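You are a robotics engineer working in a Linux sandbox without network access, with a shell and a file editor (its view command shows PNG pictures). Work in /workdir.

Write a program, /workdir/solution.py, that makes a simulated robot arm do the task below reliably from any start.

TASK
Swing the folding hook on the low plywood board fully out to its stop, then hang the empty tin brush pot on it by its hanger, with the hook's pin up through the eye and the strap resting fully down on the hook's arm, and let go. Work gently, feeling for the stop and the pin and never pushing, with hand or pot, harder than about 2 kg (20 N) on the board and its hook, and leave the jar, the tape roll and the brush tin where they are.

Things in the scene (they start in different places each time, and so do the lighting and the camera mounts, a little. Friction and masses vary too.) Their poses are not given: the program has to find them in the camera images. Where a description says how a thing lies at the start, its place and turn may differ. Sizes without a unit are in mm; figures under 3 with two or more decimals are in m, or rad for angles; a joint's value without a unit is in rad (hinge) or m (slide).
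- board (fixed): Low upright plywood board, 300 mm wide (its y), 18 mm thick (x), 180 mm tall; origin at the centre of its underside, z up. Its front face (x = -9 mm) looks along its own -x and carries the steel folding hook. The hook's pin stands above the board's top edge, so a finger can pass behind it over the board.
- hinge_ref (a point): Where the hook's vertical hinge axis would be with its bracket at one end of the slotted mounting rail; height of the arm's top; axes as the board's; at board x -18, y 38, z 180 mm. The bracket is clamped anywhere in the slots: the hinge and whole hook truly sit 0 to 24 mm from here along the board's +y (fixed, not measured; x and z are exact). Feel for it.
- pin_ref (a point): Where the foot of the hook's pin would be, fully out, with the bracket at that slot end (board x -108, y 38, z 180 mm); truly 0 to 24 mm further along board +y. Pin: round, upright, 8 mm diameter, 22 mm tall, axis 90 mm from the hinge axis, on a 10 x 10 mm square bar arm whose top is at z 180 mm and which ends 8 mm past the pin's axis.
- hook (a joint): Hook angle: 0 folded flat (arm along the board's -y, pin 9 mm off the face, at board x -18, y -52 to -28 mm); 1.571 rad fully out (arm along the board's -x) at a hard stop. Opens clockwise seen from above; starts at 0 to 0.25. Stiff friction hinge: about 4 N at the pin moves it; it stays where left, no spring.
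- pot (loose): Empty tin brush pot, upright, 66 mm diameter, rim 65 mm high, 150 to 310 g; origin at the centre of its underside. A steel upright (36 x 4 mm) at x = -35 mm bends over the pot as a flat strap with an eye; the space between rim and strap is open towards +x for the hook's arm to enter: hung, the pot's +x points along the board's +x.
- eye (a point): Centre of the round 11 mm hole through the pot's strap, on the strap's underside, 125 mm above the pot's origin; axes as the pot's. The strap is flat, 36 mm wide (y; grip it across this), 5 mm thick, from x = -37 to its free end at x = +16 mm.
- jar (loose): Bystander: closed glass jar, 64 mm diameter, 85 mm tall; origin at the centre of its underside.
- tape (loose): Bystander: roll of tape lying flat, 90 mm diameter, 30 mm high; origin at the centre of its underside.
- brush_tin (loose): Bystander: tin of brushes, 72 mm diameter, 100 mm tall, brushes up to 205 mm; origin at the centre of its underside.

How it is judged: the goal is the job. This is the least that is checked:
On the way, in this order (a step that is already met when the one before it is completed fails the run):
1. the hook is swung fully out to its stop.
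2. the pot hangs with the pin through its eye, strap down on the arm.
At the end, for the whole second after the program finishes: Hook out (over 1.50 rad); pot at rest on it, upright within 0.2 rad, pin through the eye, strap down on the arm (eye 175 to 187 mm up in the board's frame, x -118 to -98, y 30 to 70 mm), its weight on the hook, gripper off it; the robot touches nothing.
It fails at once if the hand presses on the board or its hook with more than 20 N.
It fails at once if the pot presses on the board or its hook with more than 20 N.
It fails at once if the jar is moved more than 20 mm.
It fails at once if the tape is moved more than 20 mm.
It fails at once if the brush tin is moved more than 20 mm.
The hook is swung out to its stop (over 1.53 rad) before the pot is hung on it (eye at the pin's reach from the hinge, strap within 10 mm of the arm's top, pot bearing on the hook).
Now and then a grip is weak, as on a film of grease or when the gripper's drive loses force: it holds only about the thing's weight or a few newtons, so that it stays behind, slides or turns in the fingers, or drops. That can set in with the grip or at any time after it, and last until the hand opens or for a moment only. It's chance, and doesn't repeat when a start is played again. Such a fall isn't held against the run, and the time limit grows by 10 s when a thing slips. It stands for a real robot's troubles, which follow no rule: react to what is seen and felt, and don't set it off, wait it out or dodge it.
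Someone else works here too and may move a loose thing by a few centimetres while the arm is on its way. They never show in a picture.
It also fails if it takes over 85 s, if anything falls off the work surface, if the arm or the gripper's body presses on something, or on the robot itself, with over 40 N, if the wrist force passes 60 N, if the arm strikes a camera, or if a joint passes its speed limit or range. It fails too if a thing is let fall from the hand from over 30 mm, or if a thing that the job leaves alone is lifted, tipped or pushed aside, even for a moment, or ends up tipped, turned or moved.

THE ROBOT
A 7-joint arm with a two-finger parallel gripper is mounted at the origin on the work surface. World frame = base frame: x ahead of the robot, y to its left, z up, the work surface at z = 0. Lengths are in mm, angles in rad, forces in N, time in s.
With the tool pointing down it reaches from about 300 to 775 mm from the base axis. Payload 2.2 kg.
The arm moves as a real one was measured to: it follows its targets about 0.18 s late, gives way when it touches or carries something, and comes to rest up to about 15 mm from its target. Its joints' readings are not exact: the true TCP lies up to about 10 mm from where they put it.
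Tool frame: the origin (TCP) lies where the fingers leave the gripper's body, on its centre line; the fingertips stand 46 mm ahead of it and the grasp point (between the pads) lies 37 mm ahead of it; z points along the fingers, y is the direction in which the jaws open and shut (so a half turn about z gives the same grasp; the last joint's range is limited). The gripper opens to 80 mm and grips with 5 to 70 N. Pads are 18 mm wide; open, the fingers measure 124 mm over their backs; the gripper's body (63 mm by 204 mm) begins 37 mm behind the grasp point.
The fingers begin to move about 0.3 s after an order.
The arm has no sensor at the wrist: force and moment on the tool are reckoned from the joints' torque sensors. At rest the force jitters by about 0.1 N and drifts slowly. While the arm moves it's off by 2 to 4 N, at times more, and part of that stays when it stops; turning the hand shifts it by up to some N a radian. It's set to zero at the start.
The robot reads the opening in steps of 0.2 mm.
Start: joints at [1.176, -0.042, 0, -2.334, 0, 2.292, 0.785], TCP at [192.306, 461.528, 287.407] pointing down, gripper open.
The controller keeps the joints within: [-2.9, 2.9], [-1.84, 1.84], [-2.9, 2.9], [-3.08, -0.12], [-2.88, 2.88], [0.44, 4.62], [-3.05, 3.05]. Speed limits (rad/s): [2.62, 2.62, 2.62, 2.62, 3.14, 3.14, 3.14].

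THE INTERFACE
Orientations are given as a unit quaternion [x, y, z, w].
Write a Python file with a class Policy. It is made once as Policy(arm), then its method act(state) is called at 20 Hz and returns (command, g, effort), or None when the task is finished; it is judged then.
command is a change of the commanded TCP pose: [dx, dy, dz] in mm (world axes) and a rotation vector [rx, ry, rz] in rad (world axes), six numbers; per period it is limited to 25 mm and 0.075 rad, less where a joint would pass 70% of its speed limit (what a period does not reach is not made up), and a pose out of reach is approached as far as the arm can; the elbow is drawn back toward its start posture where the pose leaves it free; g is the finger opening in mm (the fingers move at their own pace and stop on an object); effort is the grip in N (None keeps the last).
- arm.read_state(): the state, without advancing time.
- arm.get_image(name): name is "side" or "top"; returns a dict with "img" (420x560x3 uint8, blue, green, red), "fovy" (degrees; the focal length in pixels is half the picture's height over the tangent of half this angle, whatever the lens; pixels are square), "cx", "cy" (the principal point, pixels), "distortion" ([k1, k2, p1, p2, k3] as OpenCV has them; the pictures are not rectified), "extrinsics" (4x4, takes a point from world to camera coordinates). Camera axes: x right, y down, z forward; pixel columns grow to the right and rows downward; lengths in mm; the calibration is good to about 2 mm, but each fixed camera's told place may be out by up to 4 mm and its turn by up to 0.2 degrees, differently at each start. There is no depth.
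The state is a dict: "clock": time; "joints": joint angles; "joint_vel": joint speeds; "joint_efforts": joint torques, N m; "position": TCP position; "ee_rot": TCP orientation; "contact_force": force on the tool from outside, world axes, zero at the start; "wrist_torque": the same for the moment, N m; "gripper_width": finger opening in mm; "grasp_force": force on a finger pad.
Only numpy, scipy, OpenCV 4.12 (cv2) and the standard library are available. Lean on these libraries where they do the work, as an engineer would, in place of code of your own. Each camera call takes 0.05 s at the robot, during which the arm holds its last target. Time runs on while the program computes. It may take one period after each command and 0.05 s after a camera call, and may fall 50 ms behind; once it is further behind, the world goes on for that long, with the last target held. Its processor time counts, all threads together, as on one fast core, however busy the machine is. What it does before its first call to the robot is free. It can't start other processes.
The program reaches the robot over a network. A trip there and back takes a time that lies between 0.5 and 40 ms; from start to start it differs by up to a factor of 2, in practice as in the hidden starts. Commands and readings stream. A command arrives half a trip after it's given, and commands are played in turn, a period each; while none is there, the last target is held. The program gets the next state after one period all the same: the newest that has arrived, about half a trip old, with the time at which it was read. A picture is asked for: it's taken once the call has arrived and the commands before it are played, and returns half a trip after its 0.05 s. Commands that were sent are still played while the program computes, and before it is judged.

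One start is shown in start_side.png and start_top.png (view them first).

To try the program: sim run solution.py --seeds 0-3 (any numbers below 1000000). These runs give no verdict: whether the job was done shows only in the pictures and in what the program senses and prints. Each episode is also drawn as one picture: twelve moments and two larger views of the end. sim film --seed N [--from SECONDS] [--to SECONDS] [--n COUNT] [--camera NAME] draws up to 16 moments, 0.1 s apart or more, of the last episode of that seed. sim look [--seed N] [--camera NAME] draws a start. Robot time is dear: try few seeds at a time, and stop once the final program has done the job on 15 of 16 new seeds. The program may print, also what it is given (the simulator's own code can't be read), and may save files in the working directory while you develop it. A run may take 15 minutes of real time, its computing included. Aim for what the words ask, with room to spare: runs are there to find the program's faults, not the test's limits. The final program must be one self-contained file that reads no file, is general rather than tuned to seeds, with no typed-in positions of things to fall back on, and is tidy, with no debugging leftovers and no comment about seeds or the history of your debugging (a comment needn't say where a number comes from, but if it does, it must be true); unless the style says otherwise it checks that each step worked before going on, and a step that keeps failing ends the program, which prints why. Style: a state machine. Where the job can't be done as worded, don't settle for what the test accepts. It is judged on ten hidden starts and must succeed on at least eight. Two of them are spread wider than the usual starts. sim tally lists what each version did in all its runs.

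View /workdir/start_side.png

View /workdir/start_top.png

```bash
cd /workdir; ls -la; sim --help; sim run --help; sim look --help; sim film --help; nproc; python3 -c "import cv2,scipy,numpy;print(cv2.__version__,scipy.__version__,numpy.__version__)"
```

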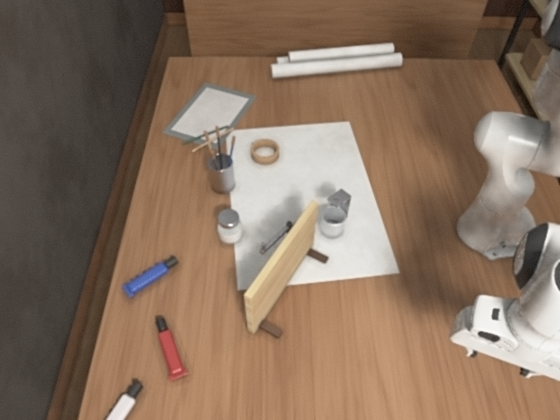

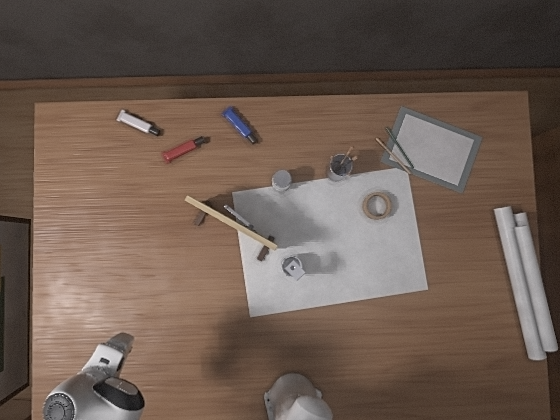

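```text
total 608
drwxr-xr-x  3 agent agent   4096 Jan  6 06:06 .
drwxr-xr-x 23 root  root    4096 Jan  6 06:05 ..
drwxr-xr-x  2 agent agent   4096 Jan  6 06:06 pics
-rw-r--r--  1 agent agent 292033 Jan  1  1970 start_side.png
-rw-r--r--  1 agent agent 312330 Jan  1  1970 start_top.png
usage: sim [-h] {run,look,film,tally} ...

positional arguments:
  {run,look,film,tally}

options:
  -h, --help            show this help message and exit
usage: sim run [-h] [--seeds SEEDS] [--film] program

positional arguments:
  program

options:
  -h, --help     show this help message and exit
  --seeds SEEDS
  --film
usage: sim look [-h] [--seed SEED] [--camera CAMERA]

options:
  -h, --help       show this help message and exit
  --seed SEED
  --camera CAMERA
usage: sim film [-h] [--seed SEED] [--from START] [--to STOP] [--n N]
                [--camera CAMERA]

options:
  -h, --help       show this help message and exit
  --seed SEED
  --from START
  --to STOP
  --n N
  --camera CAMERA
4
4.12.0 1.16.1 2.3.5
```

```bash
cd /workdir; mkdir -p data; cat > cap.py <<'E'
import pickle,time,os,numpy as np
class Policy:
    def __init__(s,arm):
        s.arm=arm
    def act(s,st):
        d={'st':st}
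        for n in('side','top'):
            d[n]=[s.arm.get_image(n) for _ in range(3)]
        k=len(os.listdir('/workdir/data'))
        pickle.dump(d,open('/workdir/data/c%03d.pkl'%k,'wb'))
        print(k,st)
        for n in('side','top'):
            print({a:b for a,b in d[n][0].items() if a!='img'})
        return None
E
sim run cap.py --seeds 0-1; ls data pics; sim tally
```

```text
seed 0: ran (1.64 s)
  peaks (forces smoothed over 0.04 s; joint_speed as a share of its limit): {'wrist_N': 0.03, 'joint_speed': 0.0}
  printed:
    1 {'clock': 0.0, 'joints': array([ 1.17587946e+00, -3.92376685e-02,  1.38926132e-04, -2.33473966e+00,
           -4.50102883e-08,  2.29231642e+00,  7.85438109e-01]), 'joint_vel': array([-0.00348035, -0.00154824, -0.00273188, -0.00013414,  0.00201271,
            0.00531328,  0.00041405]), 'joint_efforts': array([-2.22194655e-02, -2.71550765e+01, -3.61101020e-02,  2.10287733e+01,
            4.66612606e-01,  2.37120591e+00,  1.08223635e-02]), 'position': array([192.17814987, 461.24386319, 285.92150059]), 'ee_rot': array([ 0.83205701,  0.55468784, -0.00132374,  0.00088584]), 'contact_force': array([0., 0., 0.]), 'wrist_torque': array([-0.00165366, -0.00106965, -0.00248737]), 'grasp_force': 0.0, 'gripper_width': 80.608}
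    {'fovy': 49.127918587140606, 'cx': 277.7974546807622, 'cy': 211.09378444433787, 'distortion': array([-0.05368989,  0.        ,  0.        ,  0.        ,  0.        ]), 'extrinsics': array([[-9.99510895e-01,  2.84084773e-02,  1.30740228e-02,
             5.66262799e+02],
           [ 1.32715774e-02,  7.63881445e-01, -6.45220120e-01,
             6.22252543e+01],
           [-2.83167246e-02, -6.44731027e-01, -7.63884852e-01,
             1.26179354e+03],
           [ 0.00000000e+00,  0.00000000e+00,  0.00000000e+00,
             1.00000000e+00]])}
    {'fovy': 57.603252648233955, 'cx': 280.7623422623597, 'cy': 218.4158332157888, 'distortion': array([-0.00808569,  0.        ,  0.        ,  0.        ,  0.        ]), 'extrinsics': array([[-5.93064242e-03, -9.99979860e-01,  2.26000822e-03,
             1.67175366e+01],
           [-9.96987167e-01,  5.73806897e-03, -7.73541380e-02,
             5.74619358e+02],
           [ 7.73396119e-02, -2.71195893e-03, -9.97001118e-01,
             1.22152738e+03],
           [ 0.00000000e+00,  0.00000000e+00,  0.00000000e+00,
             1.00000000e+00]])}
seed 1: ran (1.66 s)
  peaks (forces smoothed over 0.04 s; joint_speed as a share of its limit): {'wrist_N': 0.03, 'joint_speed': 0.0}
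  printed:
    0 {'clock': 0.0, 'joints': array([ 1.17590401e+00, -3.92151634e-02,  1.04679544e-04, -2.33476411e+00,
            6.89197354e-06,  2.29238137e+00,  7.85389571e-01]), 'joint_vel': array([-0.00297617, -0.00026781,  0.00384611,  0.00284855,  0.0024455 ,
            0.0026962 ,  0.00140182]), 'joint_efforts': array([-1.90862293e-02, -2.71317622e+01, -2.49020903e-02,  2.10565263e+01,
            4.87380647e-01,  2.38016022e+00,  1.04573250e-02]), 'position': array([192.18256885, 461.2433731 , 285.90543377]), 'ee_rot': array([ 0.83204751,  0.55470211, -0.00131809,  0.00087808]), 'contact_force': array([0., 0., 0.]), 'wrist_torque': array([ 0.00245456, -0.00561593,  0.00166153]), 'grasp_force': 0.0, 'gripper_width': 80.608}
    {'fovy': 49.127918587140606, 'cx': 277.7974546807622, 'cy': 211.09378444433787, 'distortion': array([-0.05368989,  0.        ,  0.        ,  0.        ,  0.        ]), 'extrinsics': array([[-9.97764427e-01,  6.52527663e-02, -1.44299692e-02,
             5.63762689e+02],
           [ 5.93612324e-02,  7.66174477e-01, -6.39885080e-01,
             2.54575403e+01],
           [-3.06983975e-02, -6.39311151e-01, -7.68335123e-01,
             1.28376748e+03],
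           [ 0.00000000e+00,  0.00000000e+00,  0.00000000e+00,
             1.00000000e+00]])}
    {'fovy': 57.603252648233955, 'cx': 280.7623422623597, 'cy': 218.4158332157888, 'distortion': array([-0.00808569,  0.        ,  0.        ,  0.        ,  0.        ]), 'extrinsics': array([[-2.01992069e-02, -9.99795292e-01, -1.16858610e-03,
             3.74083900e+01],
           [-9.96008824e-01,  2.02243174e-02, -8.69332998e-02,
             5.72798140e+02],
           [ 8.69391378e-02, -5.92061642e-04, -9.96213449e-01,
             1.23977850e+03],
           [ 0.00000000e+00,  0.00000000e+00,  0.00000000e+00,
             1.00000000e+00]])}
2 run
data:
c000.pkl
c001.pkl

pics:
version 1, cap.py: 2 runs, on seeds 0-1; peak wrist force 0 N, highest fall 0 mm, largest shift of a thing to be left alone 0 mm
The program as it stands hasn't run.
```

```bash
cd /workdir; rm data/*; cat > cap.py <<'E'
import pickle,time,os,numpy as np
class Policy:
    def __init__(s,arm):
        s.arm=arm
    def act(s,st):
        d={'st':st}
        for n in('side','top'):
            d[n]=[s.arm.get_image(n) for _ in range(4)]
        k='%d'%(abs(d['top'][0]['extrinsics'][0,3])*1000)
        pickle.dump(d,open('/workdir/data/c%s.pkl'%k,'wb'))
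        print('KEY',k)
        return None
E
sim run cap.py --seeds 0-15 | tee cap.log | grep -E "seed|KEY" | paste - - | awk '{gsub(":","",$2); print "mv data/c"$NF".pkl data/s"$2".pkl"}' | sh; ls data pics
cat > mont.py <<'E'
import pickle,cv2,numpy as np
for n in('top','side'):
    ims=[pickle.load(open(f'data/s{i}.pkl','rb'))[n][0]['img'] for i in range(12)]
    cv2.imwrite(f'm_{n}.png',np.vstack([np.hstack(ims[i:i+3]) for i in range(0,12,3)]))
E
python3 mont.py
```

View /workdir/m_top.png

View /workdir/m_side.png

```text
data:
s0.pkl
s1.pkl
s10.pkl
s11.pkl
s12.pkl
s13.pkl
s14.pkl
s15.pkl
s2.pkl
s3.pkl
s4.pkl
s5.pkl
s6.pkl
s7.pkl
s8.pkl
s9.pkl

pics:
```

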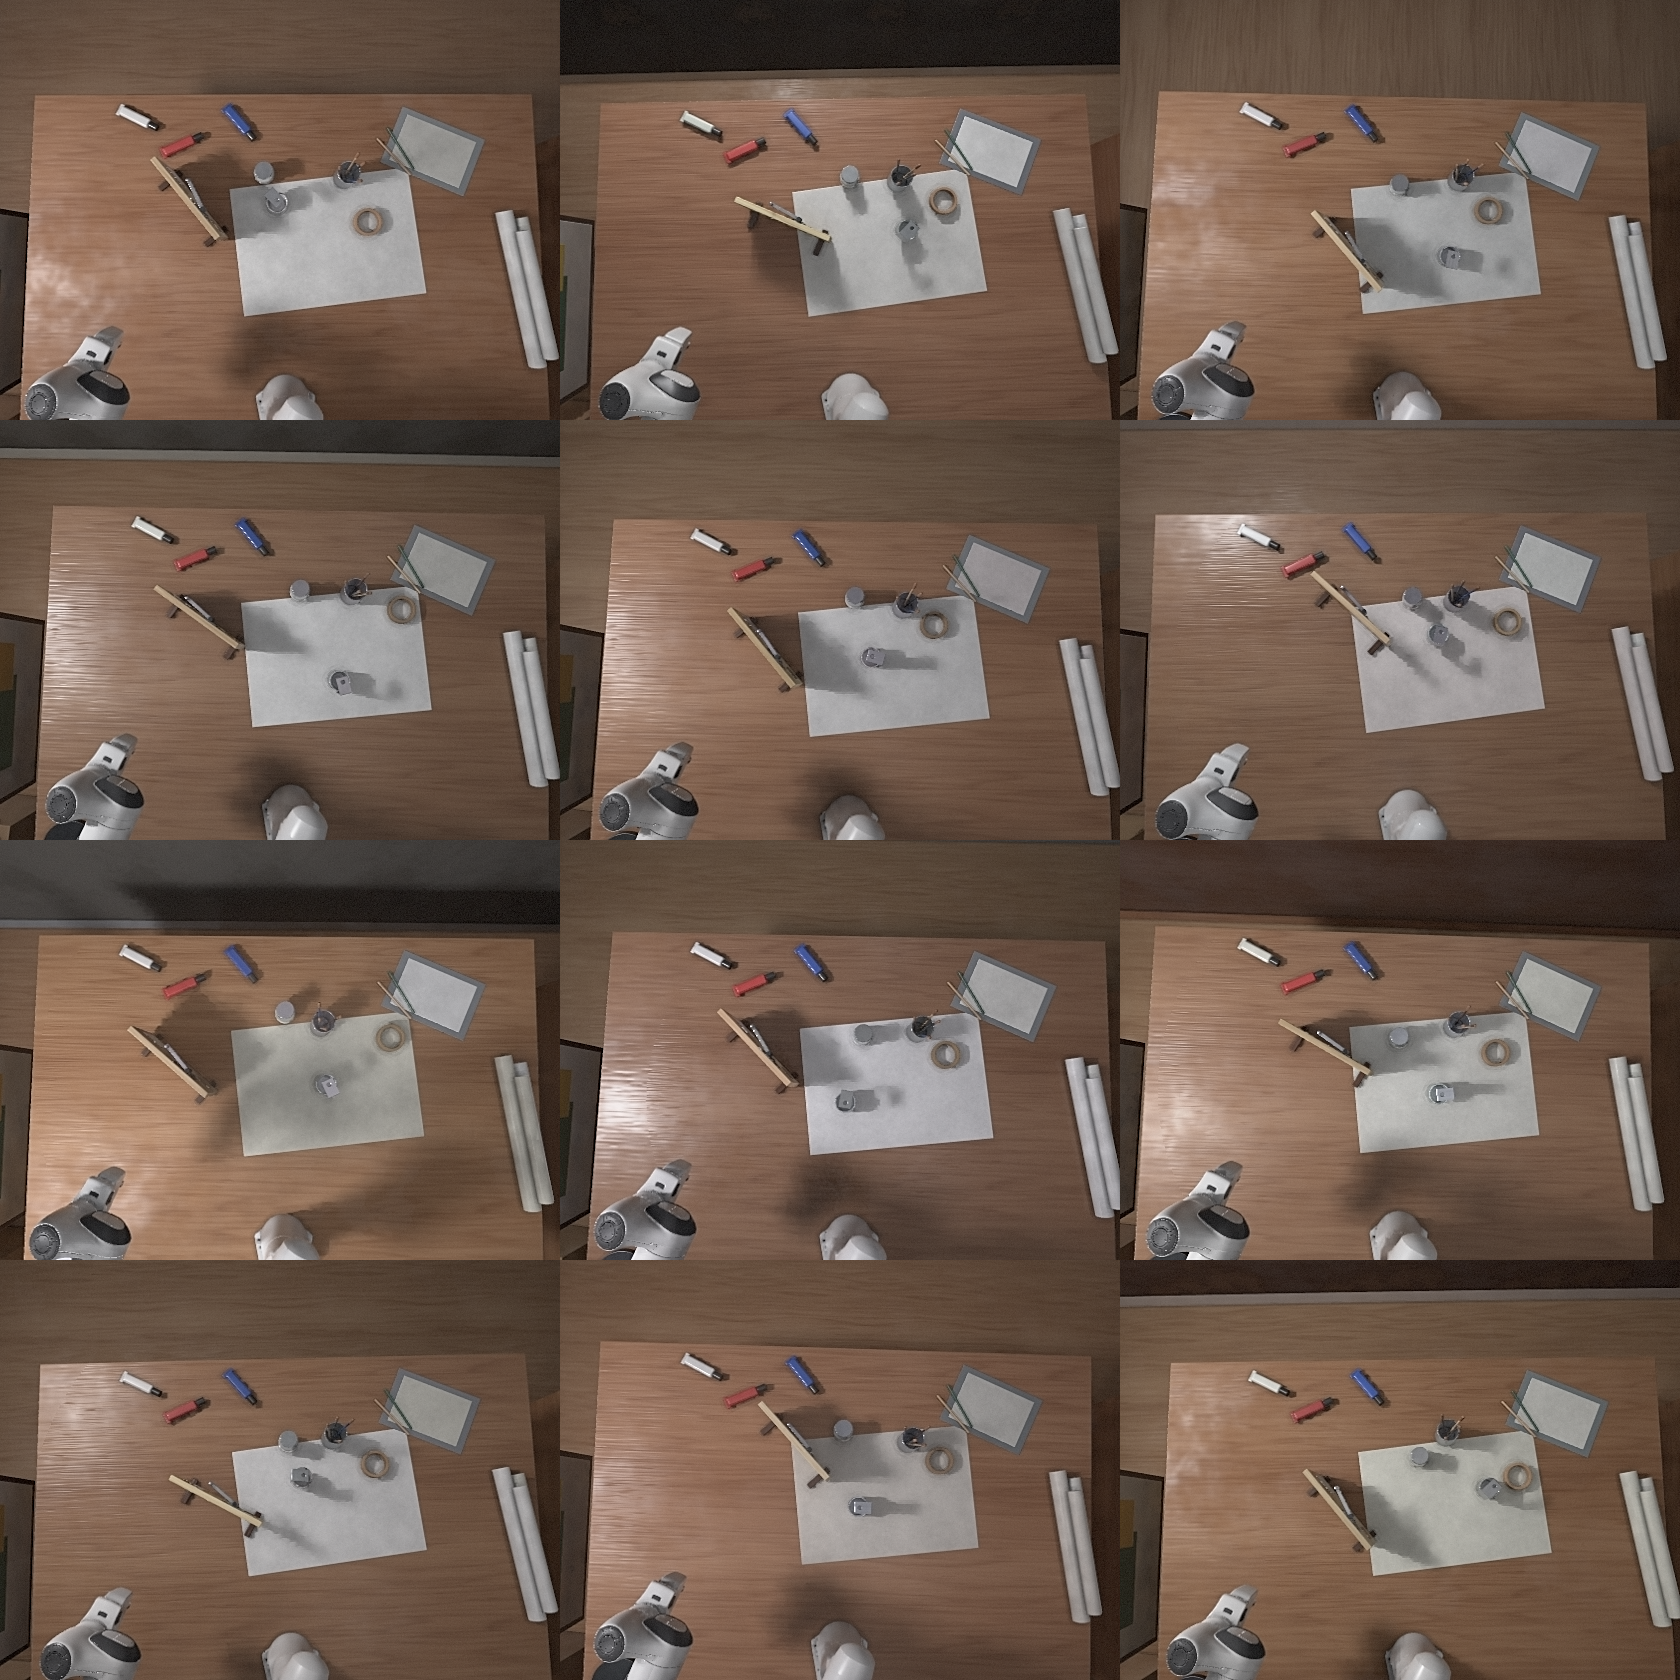

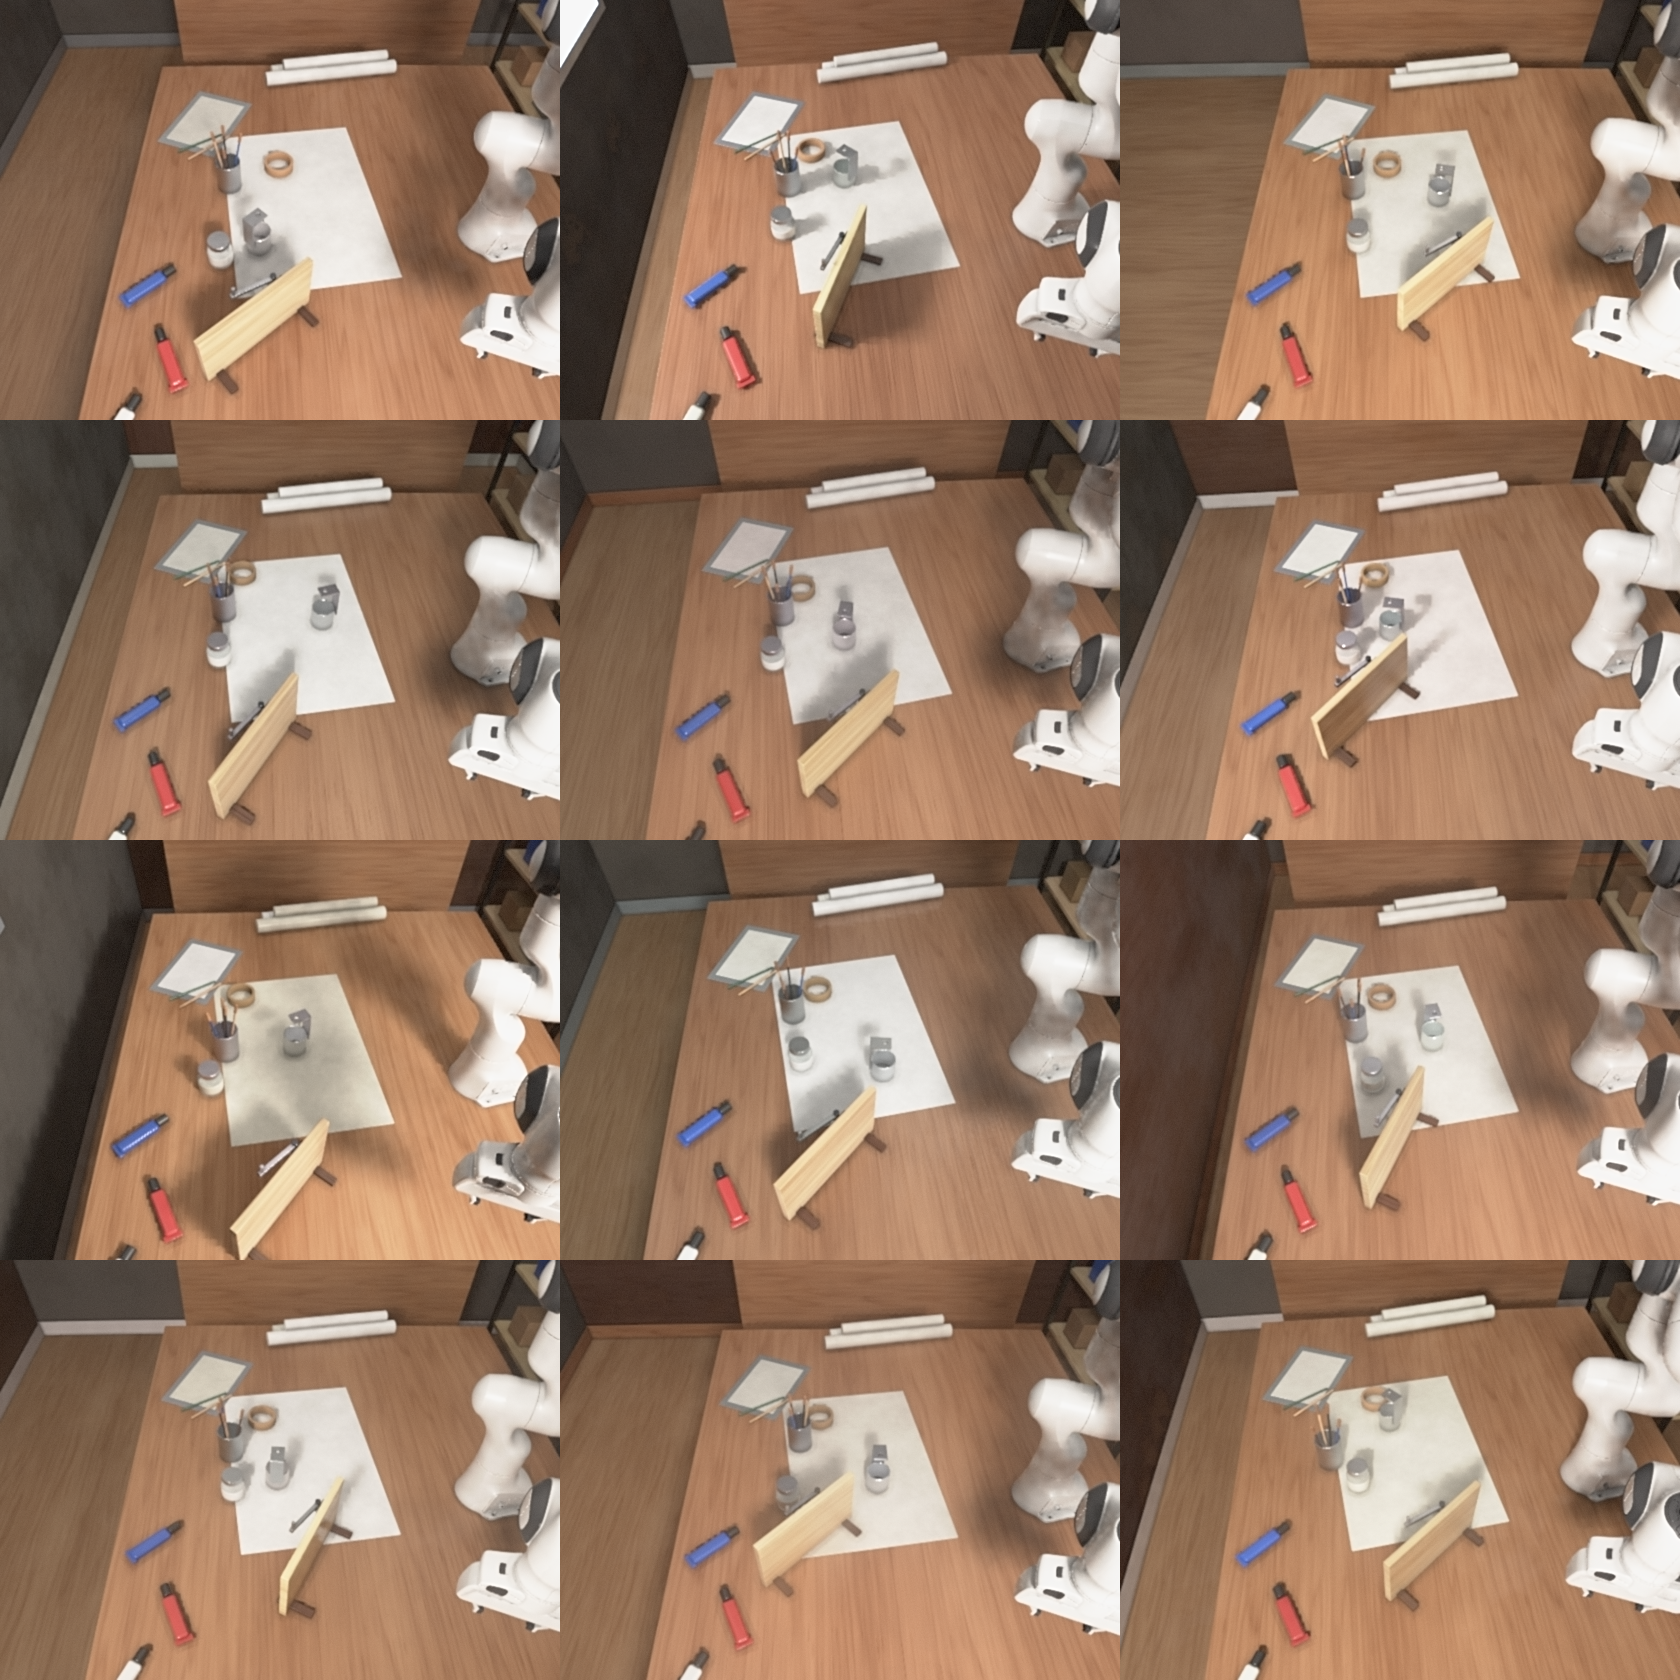

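```bash
cd /workdir; cat > zoom.py <<'E'
import pickle,cv2,numpy as np
pt={0:((276,202),(258,232)),1:((348,230),(286,168)),2:((330,257),(320,186)),3:((340,262),(324,188)),4:((314,237),(284,206)),5:((318,214),(272,198)),6:((326,245),(296,194)),7:((286,261),(322,220)),8:((320,253),(312,188)),9:((300,217),(277,208)),10:((300,246),(318,208)),11:((369,228),(270,150))}
hk={0:((195,195),(255,285)),1:((225,212),(275,250)),2:((230,245),(325,243)),3:((198,187),(248,300)),4:((200,220),(288,285)),5:((235,185),(235,250)),6:((175,215),(280,317)),7:((205,200),(258,285)),8:((210,200),(268,268)),9:((222,232),(305,255)),10:((238,178),(243,240)),11:((222,240),(305,255))}
def crop(im,c,r,k): return cv2.resize(cv2.getRectSubPix(im,(2*r,2*r),c),None,fx=k,fy=k,interpolation=cv2.INTER_CUBIC)
for nm,P,r,k in(('pot',pt,28,6),('hook',hk,42,4)):
    T=[]
    for i in range(12):
        d=pickle.load(open(f'data/s{i}.pkl','rb'))
        for j,n in enumerate(('top','side')):
            im=np.mean([x['img'] for x in d[n]],0).astype(np.uint8)
            T.append(crop(im,P[i][j],r,k))
    cv2.imwrite(f'z_{nm}.png',np.vstack([np.hstack(T[i:i+6]) for i in range(0,24,6)]))
d=pickle.load(open(f'data/s0.pkl','rb'))
for n in('top','side'): print(np.std([x['img'].astype(float) for x in d[n]],0).mean())
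E
python3 zoom.py
```

View /workdir/z_pot.png

View /workdir/z_hook.png

```text
1.6095728731486612
1.1220456690294862
```

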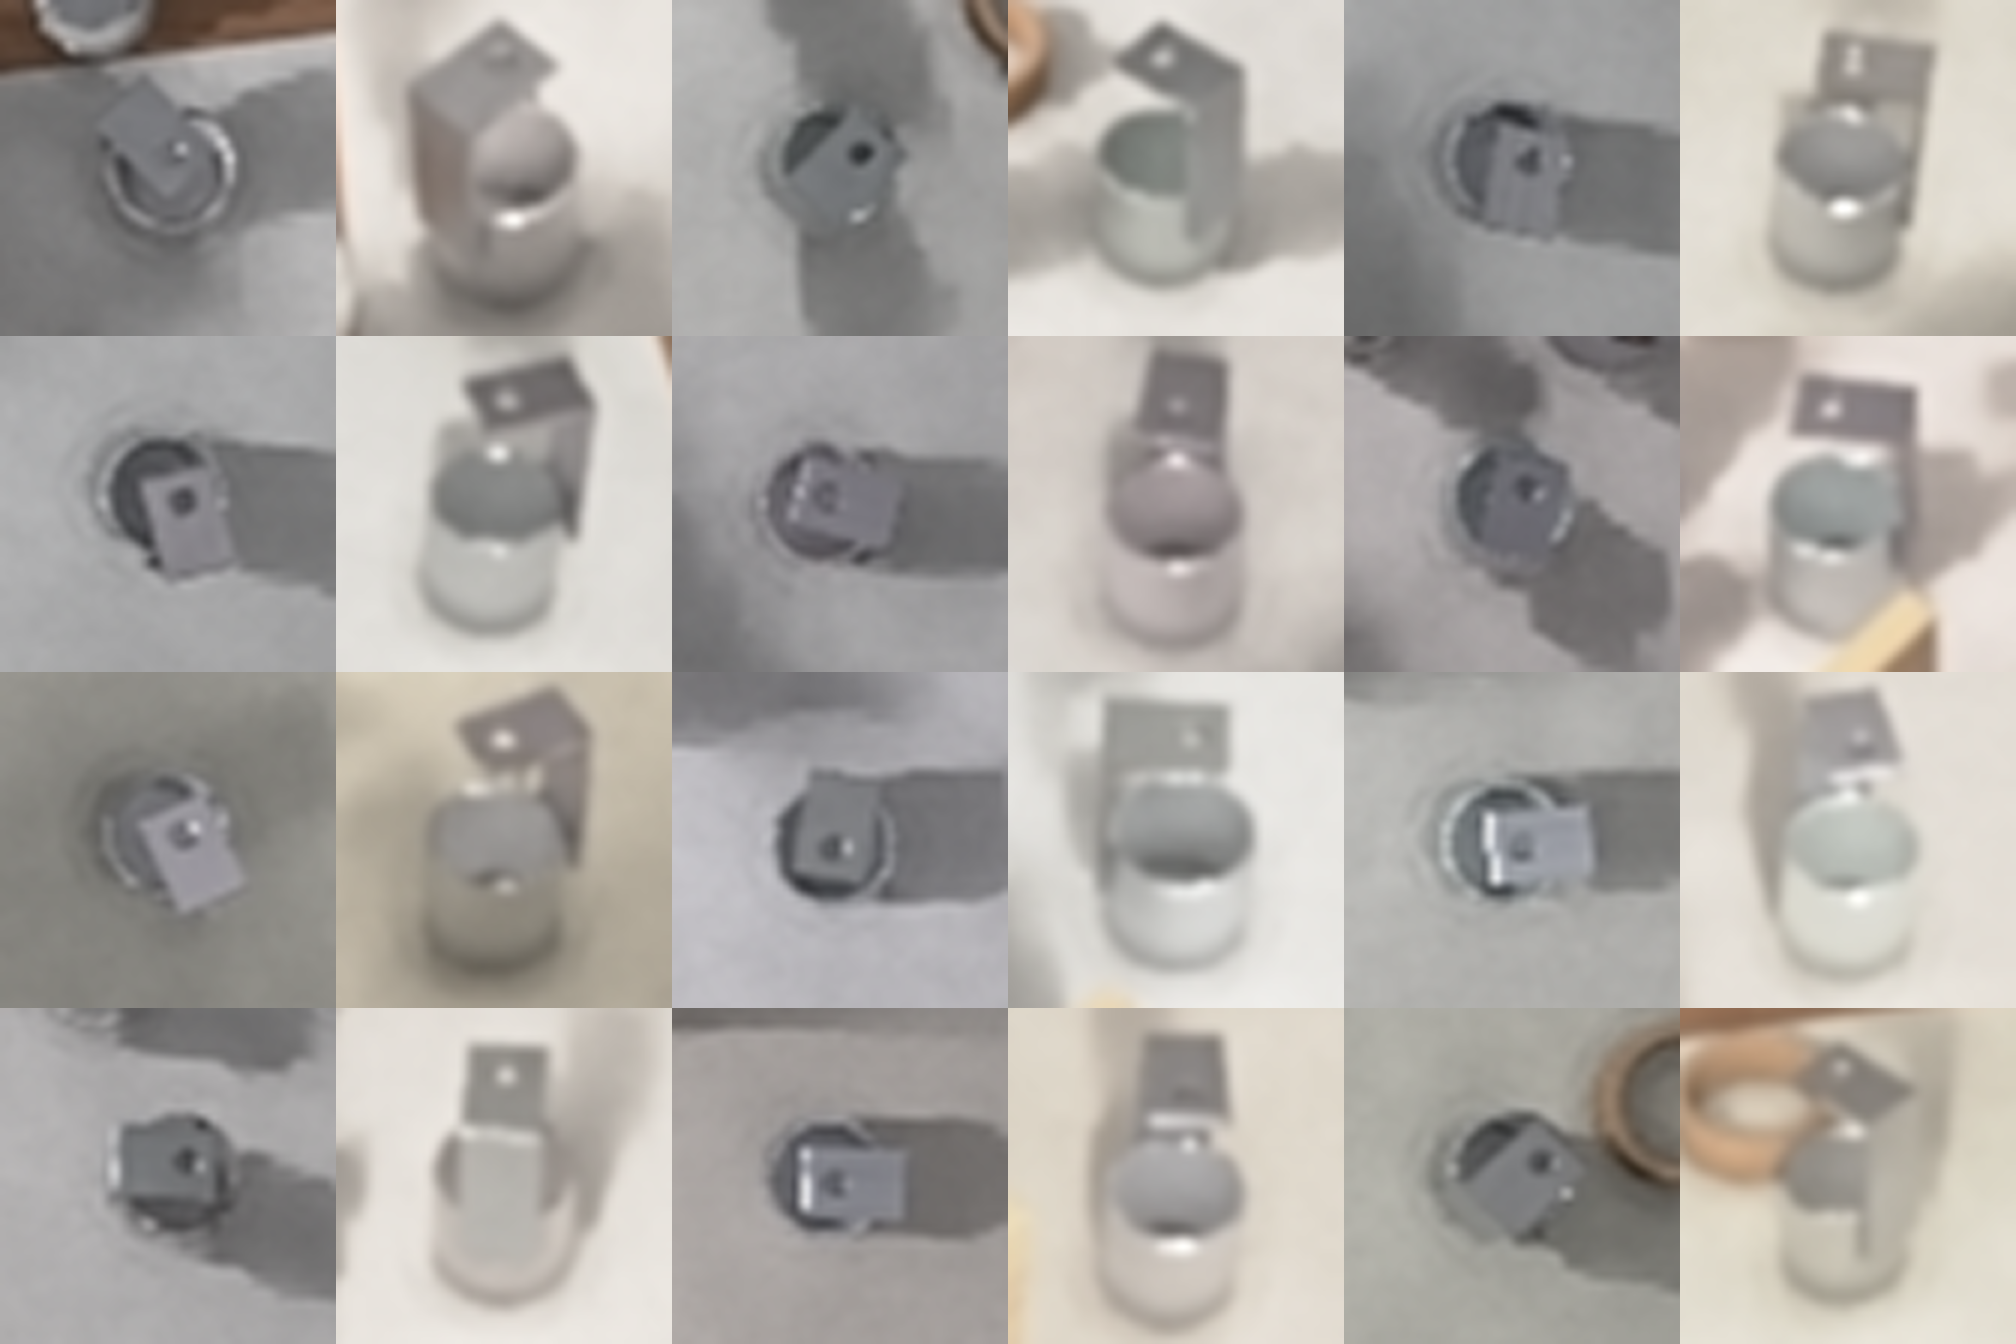

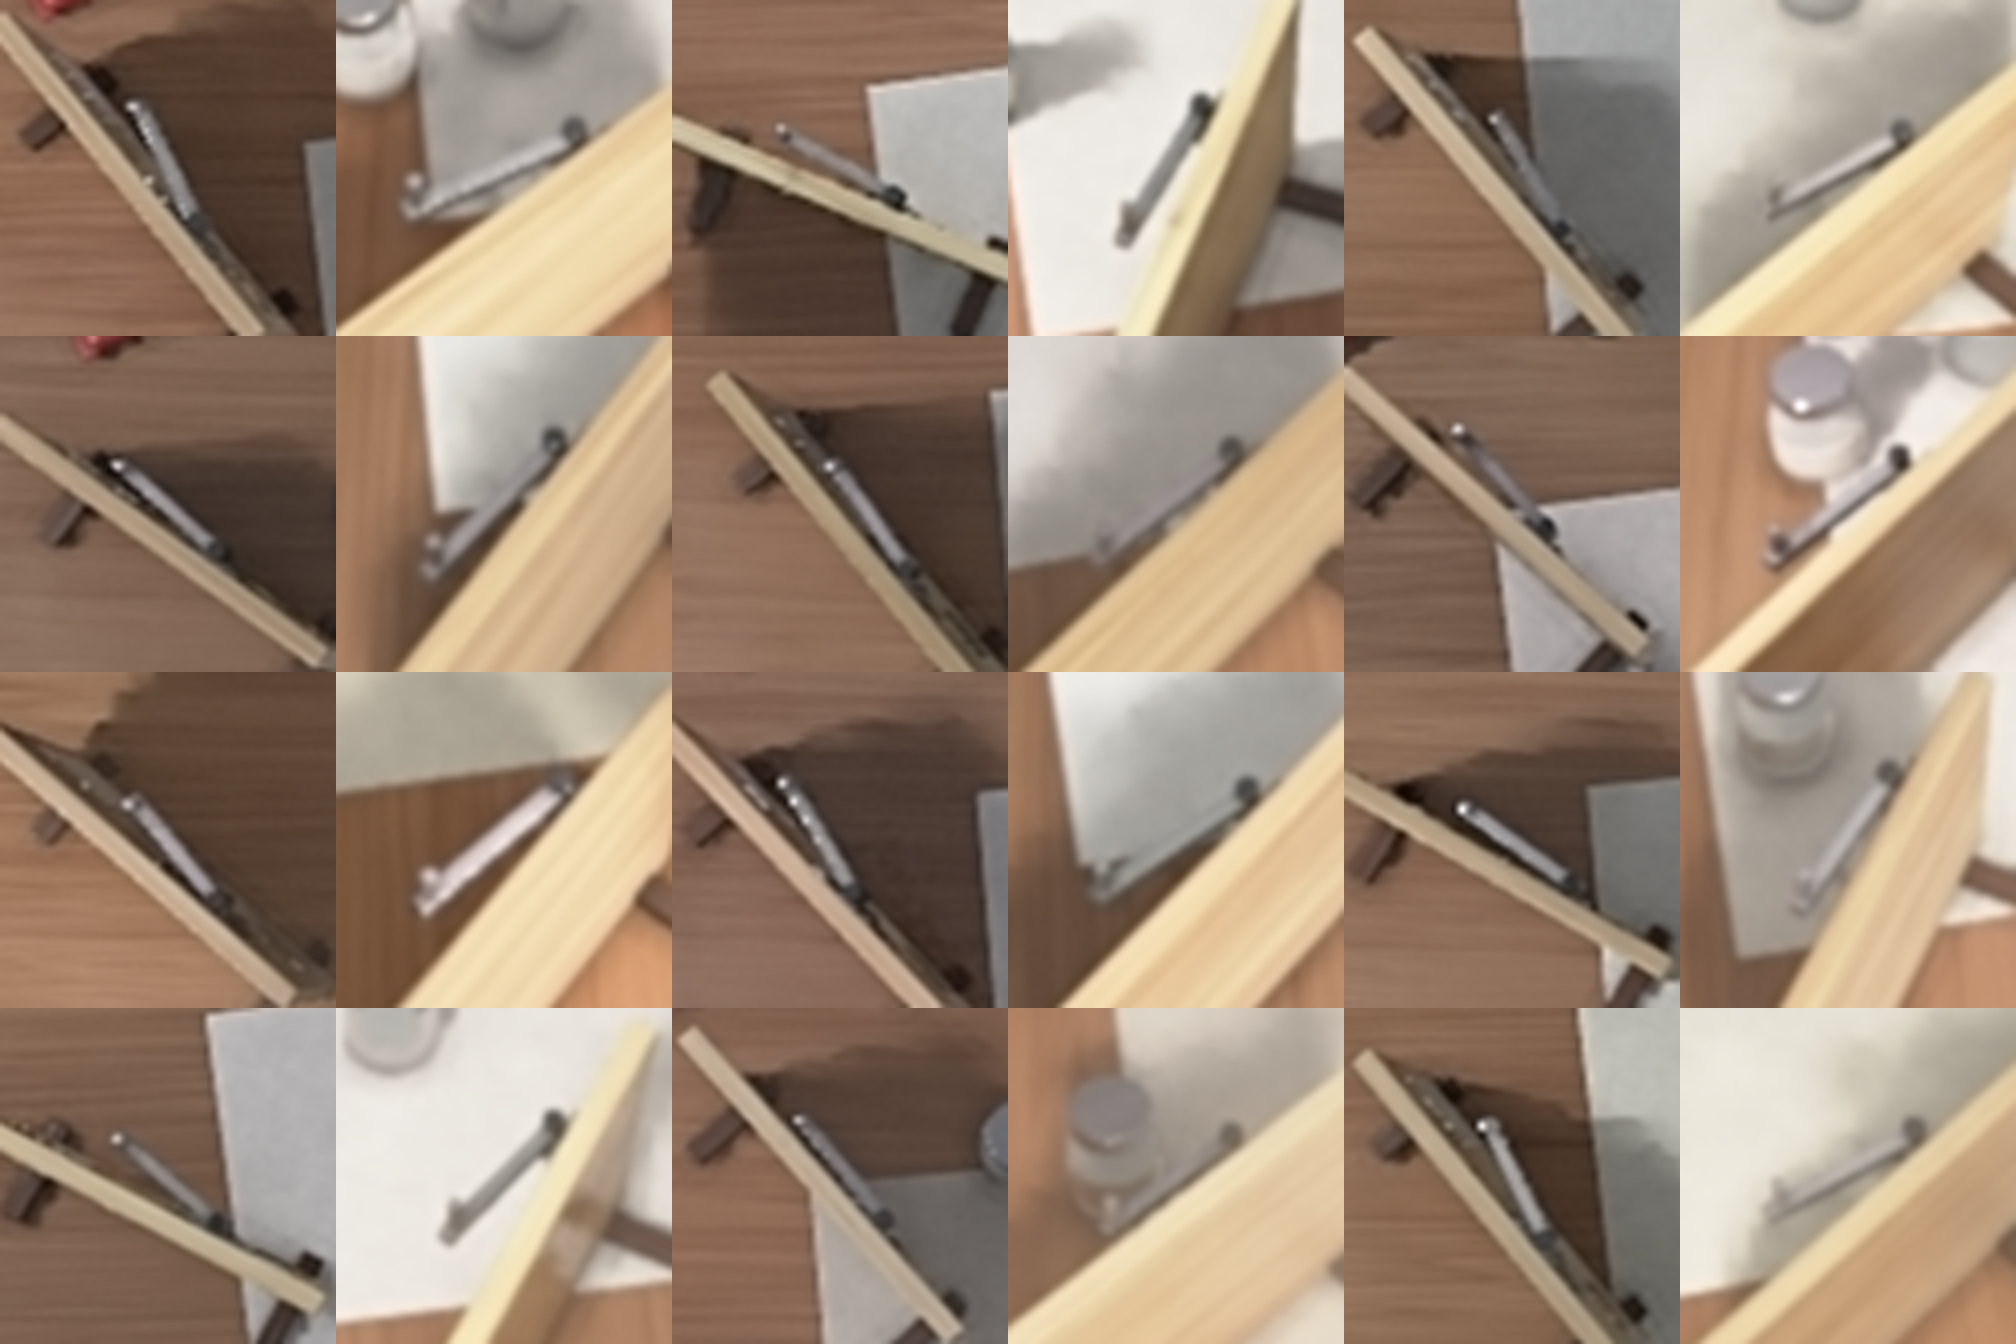

